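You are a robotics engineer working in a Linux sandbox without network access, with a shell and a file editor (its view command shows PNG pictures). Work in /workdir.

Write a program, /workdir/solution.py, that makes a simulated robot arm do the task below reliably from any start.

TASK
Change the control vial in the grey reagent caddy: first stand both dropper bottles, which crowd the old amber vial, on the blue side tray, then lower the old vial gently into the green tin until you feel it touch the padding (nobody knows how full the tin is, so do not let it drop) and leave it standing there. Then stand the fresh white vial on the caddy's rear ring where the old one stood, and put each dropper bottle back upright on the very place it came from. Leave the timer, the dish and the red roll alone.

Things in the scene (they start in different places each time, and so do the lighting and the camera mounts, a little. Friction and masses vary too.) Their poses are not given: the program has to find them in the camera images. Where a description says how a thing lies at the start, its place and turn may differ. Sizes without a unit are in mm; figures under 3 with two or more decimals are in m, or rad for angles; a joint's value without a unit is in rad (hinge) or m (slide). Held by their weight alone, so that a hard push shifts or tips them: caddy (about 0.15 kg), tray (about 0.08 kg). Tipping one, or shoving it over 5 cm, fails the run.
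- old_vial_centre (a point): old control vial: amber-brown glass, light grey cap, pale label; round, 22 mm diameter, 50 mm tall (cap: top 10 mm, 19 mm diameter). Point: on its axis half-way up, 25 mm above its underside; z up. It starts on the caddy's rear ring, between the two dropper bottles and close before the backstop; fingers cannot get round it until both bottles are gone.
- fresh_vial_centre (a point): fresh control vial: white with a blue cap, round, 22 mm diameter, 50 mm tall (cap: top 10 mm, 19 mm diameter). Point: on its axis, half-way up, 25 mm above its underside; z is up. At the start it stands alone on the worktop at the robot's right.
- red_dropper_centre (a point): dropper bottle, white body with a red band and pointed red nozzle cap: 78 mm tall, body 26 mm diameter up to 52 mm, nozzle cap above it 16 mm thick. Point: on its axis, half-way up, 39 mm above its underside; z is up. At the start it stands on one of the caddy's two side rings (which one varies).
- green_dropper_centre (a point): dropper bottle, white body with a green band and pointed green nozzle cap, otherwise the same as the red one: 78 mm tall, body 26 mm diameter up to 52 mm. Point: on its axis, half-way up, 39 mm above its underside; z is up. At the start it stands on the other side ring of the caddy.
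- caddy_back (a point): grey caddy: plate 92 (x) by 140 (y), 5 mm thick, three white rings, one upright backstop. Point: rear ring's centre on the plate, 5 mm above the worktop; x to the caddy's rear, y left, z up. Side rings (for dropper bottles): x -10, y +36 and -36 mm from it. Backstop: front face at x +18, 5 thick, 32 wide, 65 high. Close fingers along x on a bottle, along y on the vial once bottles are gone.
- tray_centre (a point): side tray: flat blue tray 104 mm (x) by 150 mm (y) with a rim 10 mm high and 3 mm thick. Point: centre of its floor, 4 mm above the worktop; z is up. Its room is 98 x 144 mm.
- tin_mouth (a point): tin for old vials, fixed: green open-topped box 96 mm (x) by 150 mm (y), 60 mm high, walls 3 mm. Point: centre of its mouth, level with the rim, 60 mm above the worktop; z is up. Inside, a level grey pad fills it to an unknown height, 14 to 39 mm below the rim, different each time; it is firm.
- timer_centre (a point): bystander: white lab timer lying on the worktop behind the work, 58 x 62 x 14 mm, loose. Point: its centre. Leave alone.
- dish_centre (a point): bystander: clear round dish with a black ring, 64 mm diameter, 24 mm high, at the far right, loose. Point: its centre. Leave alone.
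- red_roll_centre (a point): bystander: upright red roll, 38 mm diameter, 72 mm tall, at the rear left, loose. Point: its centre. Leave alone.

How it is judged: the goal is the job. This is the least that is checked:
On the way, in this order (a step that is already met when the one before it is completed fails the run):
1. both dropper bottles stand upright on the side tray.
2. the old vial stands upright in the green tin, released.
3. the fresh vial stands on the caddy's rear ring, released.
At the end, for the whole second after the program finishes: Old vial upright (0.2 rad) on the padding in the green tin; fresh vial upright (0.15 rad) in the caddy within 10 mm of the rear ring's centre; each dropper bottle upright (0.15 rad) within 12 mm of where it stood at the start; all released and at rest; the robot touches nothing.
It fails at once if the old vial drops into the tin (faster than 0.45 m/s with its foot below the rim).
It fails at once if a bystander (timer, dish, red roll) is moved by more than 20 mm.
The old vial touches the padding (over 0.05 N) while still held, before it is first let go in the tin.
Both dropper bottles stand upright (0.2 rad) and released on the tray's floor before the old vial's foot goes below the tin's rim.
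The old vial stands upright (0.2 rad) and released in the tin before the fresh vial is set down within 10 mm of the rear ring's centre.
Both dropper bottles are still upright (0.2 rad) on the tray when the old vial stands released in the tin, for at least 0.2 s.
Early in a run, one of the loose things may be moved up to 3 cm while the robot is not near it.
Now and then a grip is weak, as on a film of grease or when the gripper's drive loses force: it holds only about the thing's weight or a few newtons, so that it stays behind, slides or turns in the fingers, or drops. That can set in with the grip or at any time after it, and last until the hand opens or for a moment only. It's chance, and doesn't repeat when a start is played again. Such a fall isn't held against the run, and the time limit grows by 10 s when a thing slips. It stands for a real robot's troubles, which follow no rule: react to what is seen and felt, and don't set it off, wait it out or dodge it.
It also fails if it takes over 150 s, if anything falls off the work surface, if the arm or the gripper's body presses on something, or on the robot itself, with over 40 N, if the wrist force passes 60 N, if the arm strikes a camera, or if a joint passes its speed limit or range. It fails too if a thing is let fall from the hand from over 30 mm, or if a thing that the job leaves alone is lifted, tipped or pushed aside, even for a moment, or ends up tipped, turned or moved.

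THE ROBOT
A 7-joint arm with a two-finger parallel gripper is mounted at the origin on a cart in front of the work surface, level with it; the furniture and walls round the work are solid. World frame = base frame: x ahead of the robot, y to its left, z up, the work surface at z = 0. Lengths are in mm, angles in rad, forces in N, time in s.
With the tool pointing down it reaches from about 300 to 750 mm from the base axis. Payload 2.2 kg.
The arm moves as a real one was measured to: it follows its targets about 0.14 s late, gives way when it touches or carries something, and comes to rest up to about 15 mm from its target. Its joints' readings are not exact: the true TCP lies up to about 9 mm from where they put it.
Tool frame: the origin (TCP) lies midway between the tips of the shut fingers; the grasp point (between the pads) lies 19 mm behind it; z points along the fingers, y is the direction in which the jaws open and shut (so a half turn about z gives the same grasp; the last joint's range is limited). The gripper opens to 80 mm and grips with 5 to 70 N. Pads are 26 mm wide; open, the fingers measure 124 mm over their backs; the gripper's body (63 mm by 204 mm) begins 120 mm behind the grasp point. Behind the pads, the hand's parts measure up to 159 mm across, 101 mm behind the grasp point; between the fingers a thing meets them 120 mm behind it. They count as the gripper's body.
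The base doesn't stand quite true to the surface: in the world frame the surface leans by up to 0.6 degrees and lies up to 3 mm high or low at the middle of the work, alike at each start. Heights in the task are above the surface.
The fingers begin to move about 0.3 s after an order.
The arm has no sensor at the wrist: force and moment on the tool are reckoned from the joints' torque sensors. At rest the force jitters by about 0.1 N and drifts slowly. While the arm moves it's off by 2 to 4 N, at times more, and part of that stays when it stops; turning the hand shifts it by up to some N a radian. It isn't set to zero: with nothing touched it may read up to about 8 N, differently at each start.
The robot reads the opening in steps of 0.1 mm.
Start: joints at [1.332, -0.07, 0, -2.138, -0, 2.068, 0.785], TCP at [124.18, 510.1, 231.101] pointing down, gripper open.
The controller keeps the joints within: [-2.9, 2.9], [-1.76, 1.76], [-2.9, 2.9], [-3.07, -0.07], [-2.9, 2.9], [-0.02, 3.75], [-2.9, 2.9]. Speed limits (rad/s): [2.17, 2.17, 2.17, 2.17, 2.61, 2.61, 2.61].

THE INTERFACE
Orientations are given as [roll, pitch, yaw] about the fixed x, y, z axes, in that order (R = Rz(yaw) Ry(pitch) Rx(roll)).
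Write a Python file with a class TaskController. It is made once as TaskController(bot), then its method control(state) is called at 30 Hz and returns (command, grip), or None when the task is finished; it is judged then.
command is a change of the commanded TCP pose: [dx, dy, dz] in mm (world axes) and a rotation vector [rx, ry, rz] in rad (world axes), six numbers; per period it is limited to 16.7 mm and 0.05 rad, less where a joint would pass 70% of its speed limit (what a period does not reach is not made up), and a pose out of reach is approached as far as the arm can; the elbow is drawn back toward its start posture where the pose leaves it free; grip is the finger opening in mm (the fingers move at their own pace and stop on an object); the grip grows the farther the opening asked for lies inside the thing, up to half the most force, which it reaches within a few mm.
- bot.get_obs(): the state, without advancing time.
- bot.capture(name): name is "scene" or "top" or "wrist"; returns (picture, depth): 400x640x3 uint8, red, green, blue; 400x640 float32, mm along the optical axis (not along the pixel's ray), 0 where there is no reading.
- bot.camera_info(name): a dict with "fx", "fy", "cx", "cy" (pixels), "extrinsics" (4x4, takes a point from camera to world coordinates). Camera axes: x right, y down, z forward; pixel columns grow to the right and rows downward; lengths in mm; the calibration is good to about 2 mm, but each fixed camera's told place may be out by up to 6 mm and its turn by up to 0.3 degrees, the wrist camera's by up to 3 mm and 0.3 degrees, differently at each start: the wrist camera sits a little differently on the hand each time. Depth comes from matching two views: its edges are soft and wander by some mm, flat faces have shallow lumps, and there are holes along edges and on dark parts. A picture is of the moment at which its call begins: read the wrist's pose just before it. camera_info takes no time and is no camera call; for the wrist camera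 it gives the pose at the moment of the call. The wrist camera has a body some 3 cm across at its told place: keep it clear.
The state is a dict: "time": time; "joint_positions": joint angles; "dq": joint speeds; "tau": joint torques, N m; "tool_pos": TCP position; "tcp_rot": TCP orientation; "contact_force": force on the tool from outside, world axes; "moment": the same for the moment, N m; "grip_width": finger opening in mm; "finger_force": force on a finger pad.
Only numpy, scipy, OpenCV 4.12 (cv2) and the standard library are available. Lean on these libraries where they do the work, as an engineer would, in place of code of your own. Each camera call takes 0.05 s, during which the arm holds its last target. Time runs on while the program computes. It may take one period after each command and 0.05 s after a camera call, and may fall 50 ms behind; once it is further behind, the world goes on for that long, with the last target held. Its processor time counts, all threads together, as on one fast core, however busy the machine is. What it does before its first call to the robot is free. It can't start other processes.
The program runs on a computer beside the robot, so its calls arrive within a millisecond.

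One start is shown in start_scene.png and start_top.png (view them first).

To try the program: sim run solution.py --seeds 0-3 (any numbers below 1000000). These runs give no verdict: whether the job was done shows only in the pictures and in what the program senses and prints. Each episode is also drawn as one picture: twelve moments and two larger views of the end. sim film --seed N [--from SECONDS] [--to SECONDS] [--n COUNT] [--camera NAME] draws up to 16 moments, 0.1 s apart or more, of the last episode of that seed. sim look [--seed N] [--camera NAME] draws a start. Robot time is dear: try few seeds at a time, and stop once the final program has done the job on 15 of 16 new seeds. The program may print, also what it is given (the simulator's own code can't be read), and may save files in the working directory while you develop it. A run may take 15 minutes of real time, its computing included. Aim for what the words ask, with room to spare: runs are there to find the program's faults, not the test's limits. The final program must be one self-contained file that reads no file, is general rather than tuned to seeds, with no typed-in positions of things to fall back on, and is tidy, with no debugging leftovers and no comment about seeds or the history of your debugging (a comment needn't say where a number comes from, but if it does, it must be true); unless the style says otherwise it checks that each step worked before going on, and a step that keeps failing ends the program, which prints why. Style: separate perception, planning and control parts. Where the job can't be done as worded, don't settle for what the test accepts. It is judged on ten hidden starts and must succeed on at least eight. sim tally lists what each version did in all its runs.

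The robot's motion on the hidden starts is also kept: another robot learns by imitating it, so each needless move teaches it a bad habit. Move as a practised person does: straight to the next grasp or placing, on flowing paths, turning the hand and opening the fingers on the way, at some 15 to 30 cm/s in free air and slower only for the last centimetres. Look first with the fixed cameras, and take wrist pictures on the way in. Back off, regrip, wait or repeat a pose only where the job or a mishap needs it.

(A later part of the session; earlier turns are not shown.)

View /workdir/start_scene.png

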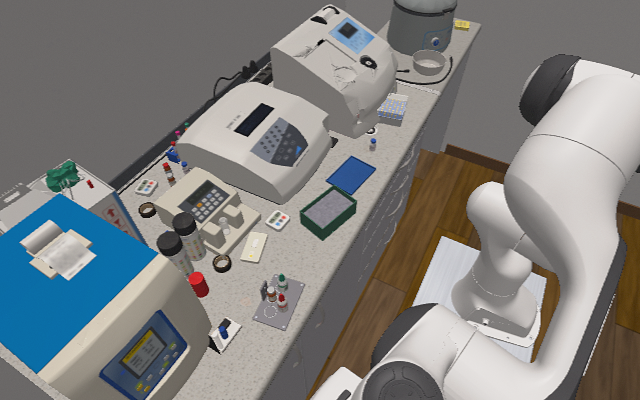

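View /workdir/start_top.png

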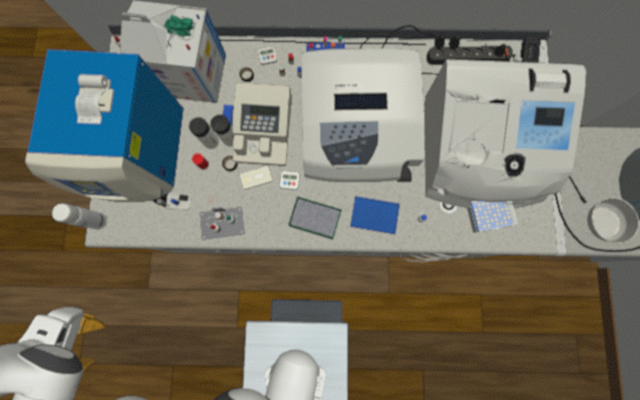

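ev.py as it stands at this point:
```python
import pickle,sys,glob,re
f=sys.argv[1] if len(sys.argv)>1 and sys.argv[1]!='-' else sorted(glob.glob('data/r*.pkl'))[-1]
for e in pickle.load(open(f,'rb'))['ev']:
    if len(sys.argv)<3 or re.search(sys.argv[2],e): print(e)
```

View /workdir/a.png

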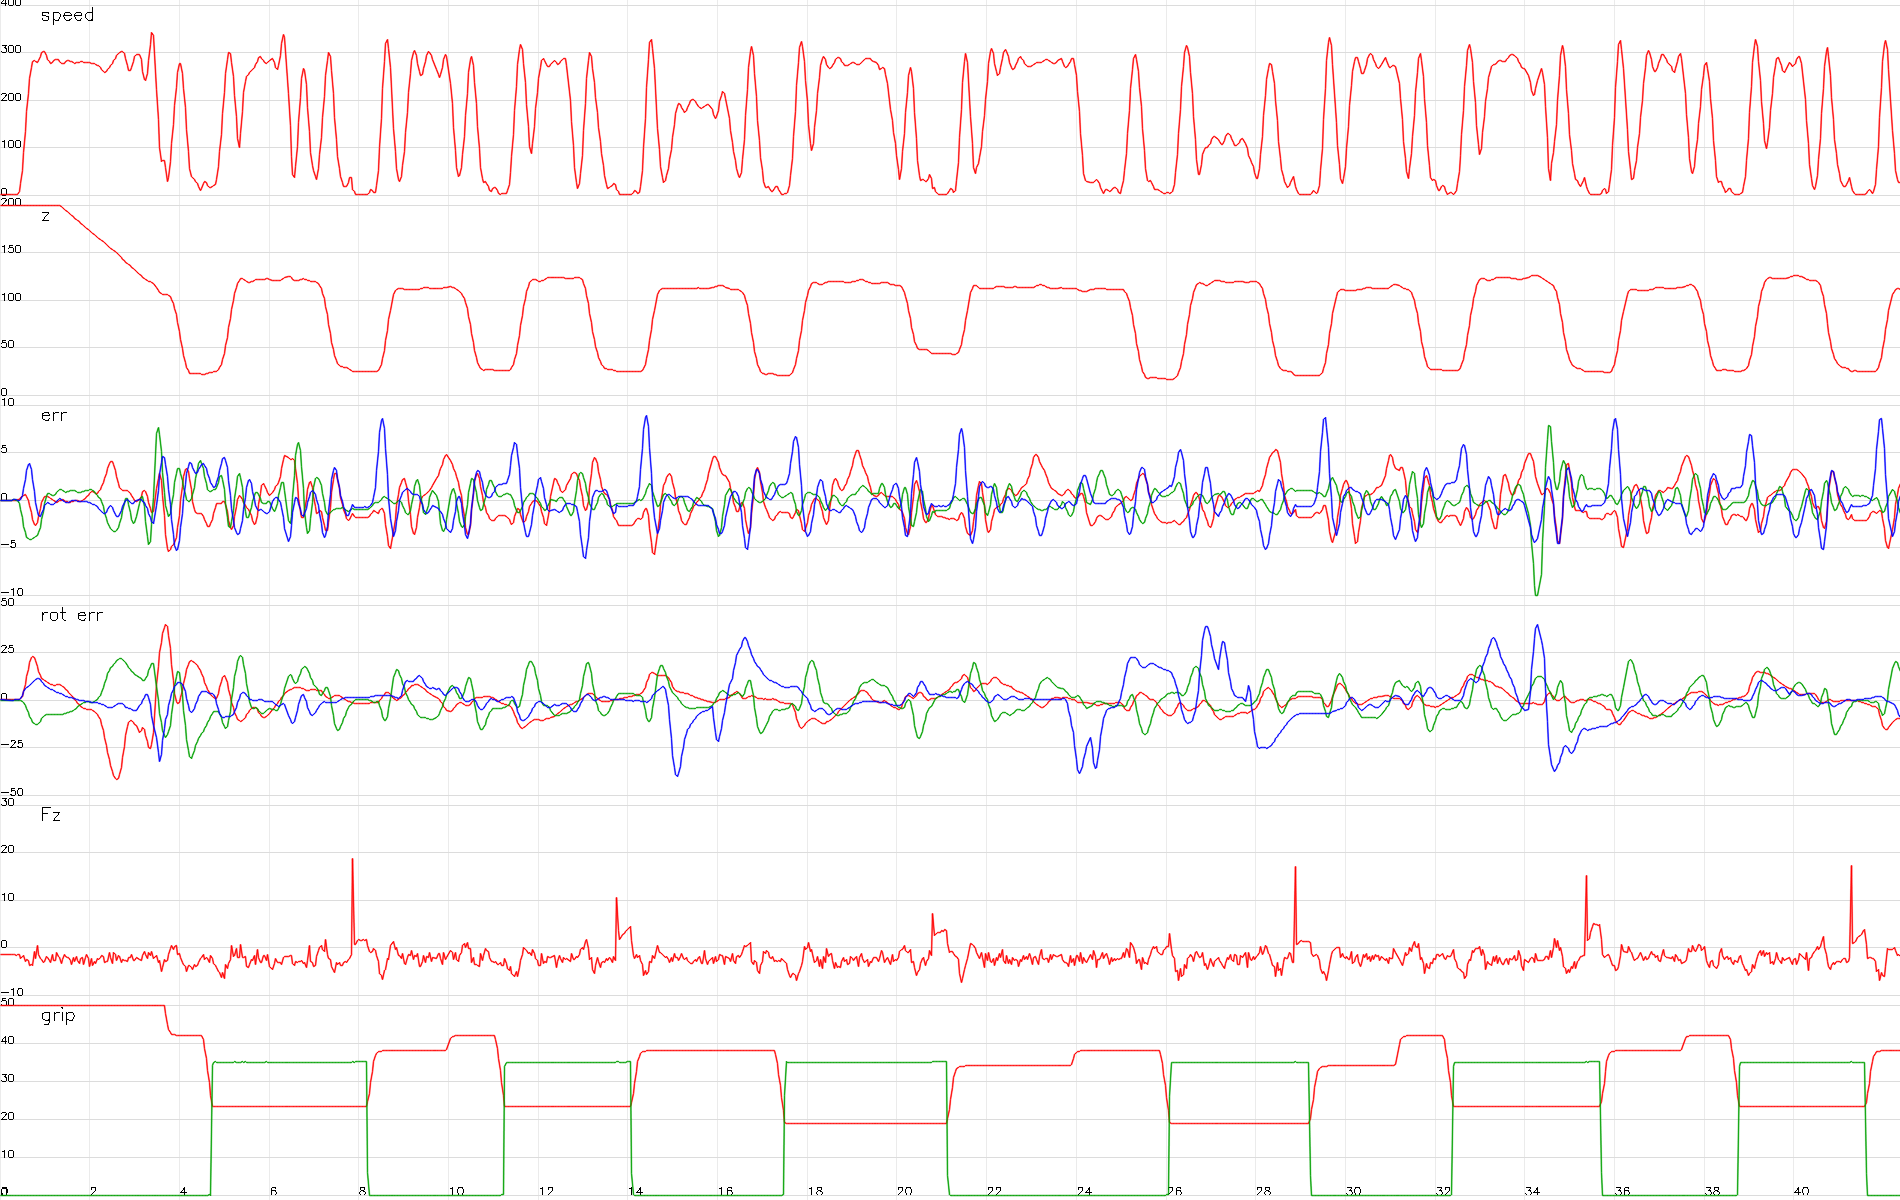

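```bash
cd /workdir; cat > fit2.py <<'E'
import pickle,glob,numpy as np,solution as S,sys
from scipy.signal import savgol_filter as sg
np.set_printoptions(precision=3,suppress=True,linewidth=200)
X=[];Y=[]
for f in sorted(glob.glob('data/r*.pkl'))[-4:]:
    L=pickle.load(open(f,'rb'))['log']
    t=np.array([l[0]['time'] for l in L]);q=np.array([l[0]['joint_positions'] for l in L]);x=np.array([l[0]['tool_pos'] for l in L]);c=np.array([l[2] for l in L]);dq=np.array([l[0]['dq'] for l in L]);F=np.array([l[0]['contact_force'][2] for l in L])
    for i in range(1,len(L)-1):
        dt=t[i+1]-t[i]
        if dt>.04 or F[i+1]-np.median(F)>3: continue
        J=S.kinematics(q[i])[2][:3]*1000; v=(dq[i]+dq[i+1])/2;a=(dq[i+1]-dq[i])/dt
        X.append((J,v,a,S.turn(np.arctan2(x[i,1],x[i,0])))); Y.append(c[i]-(x[i]+x[i+1])/2)
Y=np.array(Y)
def fit(name,fe):
    A=np.array([fe(*z) for z in X]); A2=A.reshape(-1,A.shape[-1]); w=np.linalg.solve(A2.T@A2+1e-3*np.eye(A2.shape[1]),A2.T@Y.ravel()); print(name,(Y-A@w).std(0),w)
fit('now',lambda J,v,a,R: np.c_[J@v,J@a])
cart=lambda R,u: np.stack([R[:,i]*(R[:,k]@u) for i in range(3) for k in range(3)],1)
fit('cart',lambda J,v,a,R: np.c_[J@v,cart(R,J@a)])
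for e in (.01,.02,.05): fit('fric',lambda J,v,a,R: np.c_[J@v,cart(R,J@a),(J*np.tanh(v/e))[:,:6]])
fit('fric2',lambda J,v,a,R: np.c_[(J*v)[:,:6],cart(R,J@a),(J*np.tanh(v/.02))[:,:6]])
fit('fric3',lambda J,v,a,R: np.c_[J@v,J@a,(J*np.tanh(v/.02))[:,:6]])
E
python3 fit2.py
cat > pic.py <<'E'
import pickle,sys,glob,numpy as np,cv2
f=sys.argv[1] if sys.argv[1]!='-' else sorted(glob.glob('data/r*.pkl'))[-1]
P=pickle.load(open(f,'rb'))['pics']; o=[]
for i in sys.argv[2:]:
    im=P[int(i)][3][...,::-1].copy(); cv2.putText(im,'#%s %.2f'%(i,P[int(i)][1]['time']),(5,20),0,.6,(255,255,255),2); o.append(im)
while len(o)%3: o.append(o[0]*0)
cv2.imwrite('b.png',np.vstack([np.hstack(o[i:i+3]) for i in range(0,len(o),3)]))
E
python3 pic.py - 2 5 15 17 18 19 20 29 30
cat > rp.py <<'E'
import pickle,glob,numpy as np,solution as S
np.set_printoptions(precision=2,suppress=True,linewidth=200)
SH={s.name:s for s in (S.RED,S.GREEN,S.OLD,S.FRESH)}
def get(f,i):
    f=f or sorted(glob.glob('data/r*.pkl'))[-1]
    n,st,info,img,dep,me,sc,held=(pickle.load(open(f,'rb')) if isinstance(f,str) else f)['pics'][i]
    v=S.WristView(info,img,dep,st,me)
    scene=S.Scene(*[S.Site(*x) for x in sc[0]],{SH[n]:S.Body(SH[n],f,a) for n,f,a in sc[1]})
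    return v,scene,held and S.Body(SH[held[0]],held[1],held[2])
E
python3 -c "
from rp import *
v,sc,h=get(None,17);b=S.find_standing(v,sc,sc.bodies[S.FRESH],45);sc.bodies[S.FRESH]=b;c=S.find_clutter(v,sc,b.foot,b);print((c-b.foot)[:len(c)//2][::4].round())"
```

View /workdir/b.png

```text
now [7.343 5.279 6.523] [0.152 0.015]
cart [7.18  5.07  5.821] [ 0.153  0.01   0.001  0.001 -0.001  0.011  0.    -0.007  0.     0.019]
fric [6.585 5.112 5.384] [ 0.151  0.008  0.001  0.    -0.001  0.011 -0.    -0.007  0.001  0.018 -0.     0.006 -0.002  0.005  0.008  0.011]
fric [6.499 5.122 5.464] [ 0.151  0.008  0.001  0.    -0.001  0.011 -0.    -0.007  0.001  0.018 -0.001  0.007 -0.002  0.005  0.007  0.012]
fric [6.276 5.124 5.693] [ 0.154  0.008  0.001  0.001 -0.001  0.011 -0.    -0.007  0.     0.019 -0.002  0.006 -0.003  0.005  0.005  0.014]
fric2 [5.081 4.543 4.788] [ 0.124  0.136  0.129  0.172  0.079  0.235  0.01   0.     0.001 -0.001  0.012  0.    -0.006  0.     0.018  0.006  0.017  0.004  0.007  0.02  -0.001]
fric3 [6.747 5.219 6.162] [ 0.149  0.014  0.     0.007 -0.002  0.006  0.007  0.011]
[[ 79.  11.  67.]
 [ 78.  16.  68.]
 [ 77. -13.  31.]
 [ 75. -24.  29.]
 [ 72. -33.  28.]
 [ 76.  -7.  33.]
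 [ 74. -18.  30.]
 [ 71. -28.  28.]
 [ 75.  14.  60.]
 [ 74. -11.  30.]
 [ 71. -21.  28.]
 [ 75.  17.  57.]
 [ 73.  -6.  28.]
 [ 70. -19.  22.]
 [ 74.  10.  38.]
 [ 71.  -4.  28.]
 [ 74.  30.  61.]
 [ 72.   6.  29.]
 [ 73.  32.  54.]
 [ 70.   6.  22.]
 [ 71.  32.  38.]
 [ 69.  37.   8.]
 [-13. -27.  18.]]
```

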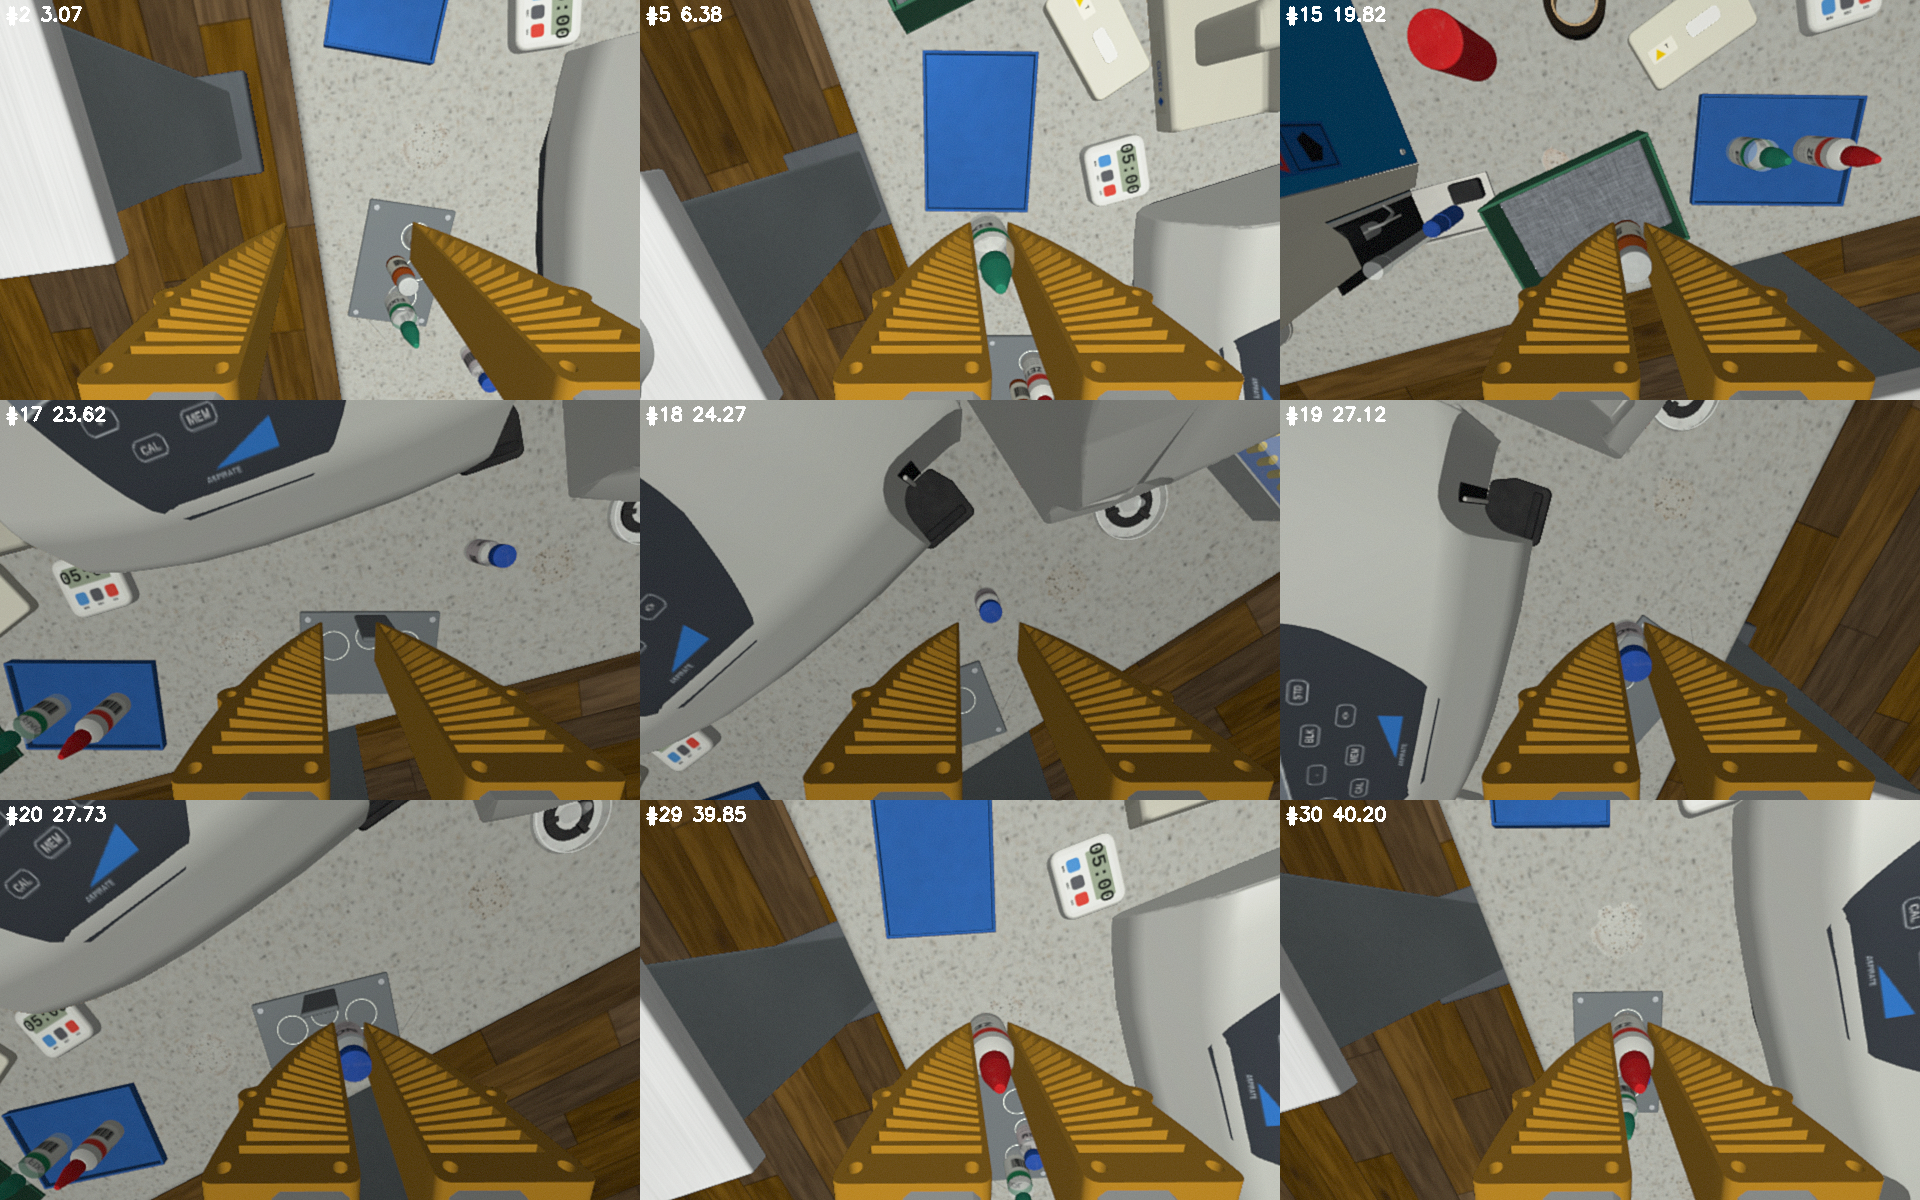

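```bash
cd /workdir; cat > fit2.py <<'E'
import pickle,glob,numpy as np,solution as S,sys
from scipy.ndimage import gaussian_filter1d as G
np.set_printoptions(precision=3,suppress=True,linewidth=200)
def data(shift):
  out=[]
  for f in sorted(glob.glob('data/r*.pkl'))[-3:]:
    L=pickle.load(open(f,'rb'))['log']
    t=np.array([l[0]['time'] for l in L]);tt=np.arange(t[0],t[-1],1/60)
    I=lambda y: np.stack([np.interp(tt,t,k) for k in np.array(y).T],1)
    q=I([l[0]['joint_positions'] for l in L]);x=I([l[0]['tool_pos'] for l in L]);v=I([l[0]['dq'] for l in L])
    c=np.array([l[2] for l in L])[np.clip(np.searchsorted(t,tt-shift+1e-4)-1,0,None)]
    a=np.gradient(v,tt,axis=0); J=np.array([S.kinematics(k)[2][:3]*1000 for k in q]); R=np.array([S.turn(np.arctan2(p[1],p[0])) for p in x])
    out.append((J,v,a,R,c-x))
  return [np.concatenate(z) for z in zip(*out)]
for shift in (0,1/60,2/60,3/60):
    J,v,a,R,Y=data(shift); Y=G(Y,2,axis=0)
    def fit(name,*fe):
        A=G(np.concatenate(fe,2),2,axis=0); A2=A.reshape(-1,A.shape[-1]); w=np.linalg.solve(A2.T@A2+1e-3*np.eye(A2.shape[1]),A2.T@Y.ravel()); print(round(shift,3),name,(Y-A@w).std(0),w)
    Jv=J@v[...,None];Ja=J@a[...,None]; u=R.transpose(0,2,1)@Ja
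    cart=np.stack([R[:,:,i]*u[:,k] for i in (0,1,2) for k in (0,1,2) if (i==1)==(k==1)],2)
    fit('now',Jv,Ja); fit('cart',Jv,cart); fr=(J*np.tanh(v/.02)[:,None])[...,:6]
    fit('fric',Jv,cart,fr); fit('fric2',(J*v[:,None])[...,:6],cart,fr)
E
python3 fit2.py
```

```text
0 now [6.899 5.059 6.604] [0.159 0.016]
0 cart [6.823 4.872 6.139] [ 0.159  0.012  0.001  0.012 -0.007  0.02 ]
0 fric [6.046 4.935 5.942] [ 0.157  0.01  -0.     0.013 -0.007  0.019 -0.001  0.007 -0.002  0.006  0.008  0.012]
0 fric2 [4.724 4.307 5.146] [ 0.131  0.137  0.136  0.175  0.086  0.248  0.013  0.     0.013 -0.006  0.018  0.006  0.019  0.004  0.008  0.021 -0.004]
0.017 now [6.609 4.464 5.435] [0.147 0.015]
0.017 cart [6.548 4.263 5.047] [ 0.147  0.011  0.001  0.011 -0.005  0.018]
0.017 fric [5.505 4.21  4.864] [ 0.149  0.009 -0.     0.011 -0.006  0.017 -0.002  0.006 -0.004  0.006  0.008  0.011]
0.017 fric2 [4.156 3.496 4.314] [ 0.12   0.137  0.123  0.165  0.071  0.234  0.012  0.     0.012 -0.004  0.017  0.005  0.015  0.003  0.008  0.022 -0.003]
0.033 now [6.402 4.149 4.661] [0.135 0.013]
0.033 cart [6.342 3.957 4.36 ] [ 0.135  0.01   0.001  0.01  -0.004  0.016]
0.033 fric [5.027 3.737 4.107] [ 0.141  0.008 -0.     0.01  -0.004  0.015 -0.004  0.006 -0.005  0.006  0.008  0.011]
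0.033 fric2 [3.672 2.932 3.8  ] [ 0.108  0.135  0.11   0.155  0.058  0.22   0.01   0.001  0.01  -0.003  0.015  0.004  0.012  0.003  0.007  0.023 -0.003]
0.05 now [6.277 4.09  4.333] [0.122 0.011]
0.05 cart [6.205 3.929 4.118] [ 0.122  0.008  0.002  0.008 -0.002  0.014]
0.05 fric [4.633 3.52  3.716] [ 0.131  0.006  0.     0.008 -0.002  0.012 -0.005  0.006 -0.007  0.007  0.009  0.011]
0.05 fric2 [3.3   2.659 3.608] [ 0.095  0.132  0.097  0.143  0.044  0.205  0.008  0.001  0.009 -0.002  0.012  0.004  0.01   0.002  0.007  0.024 -0.002]
```

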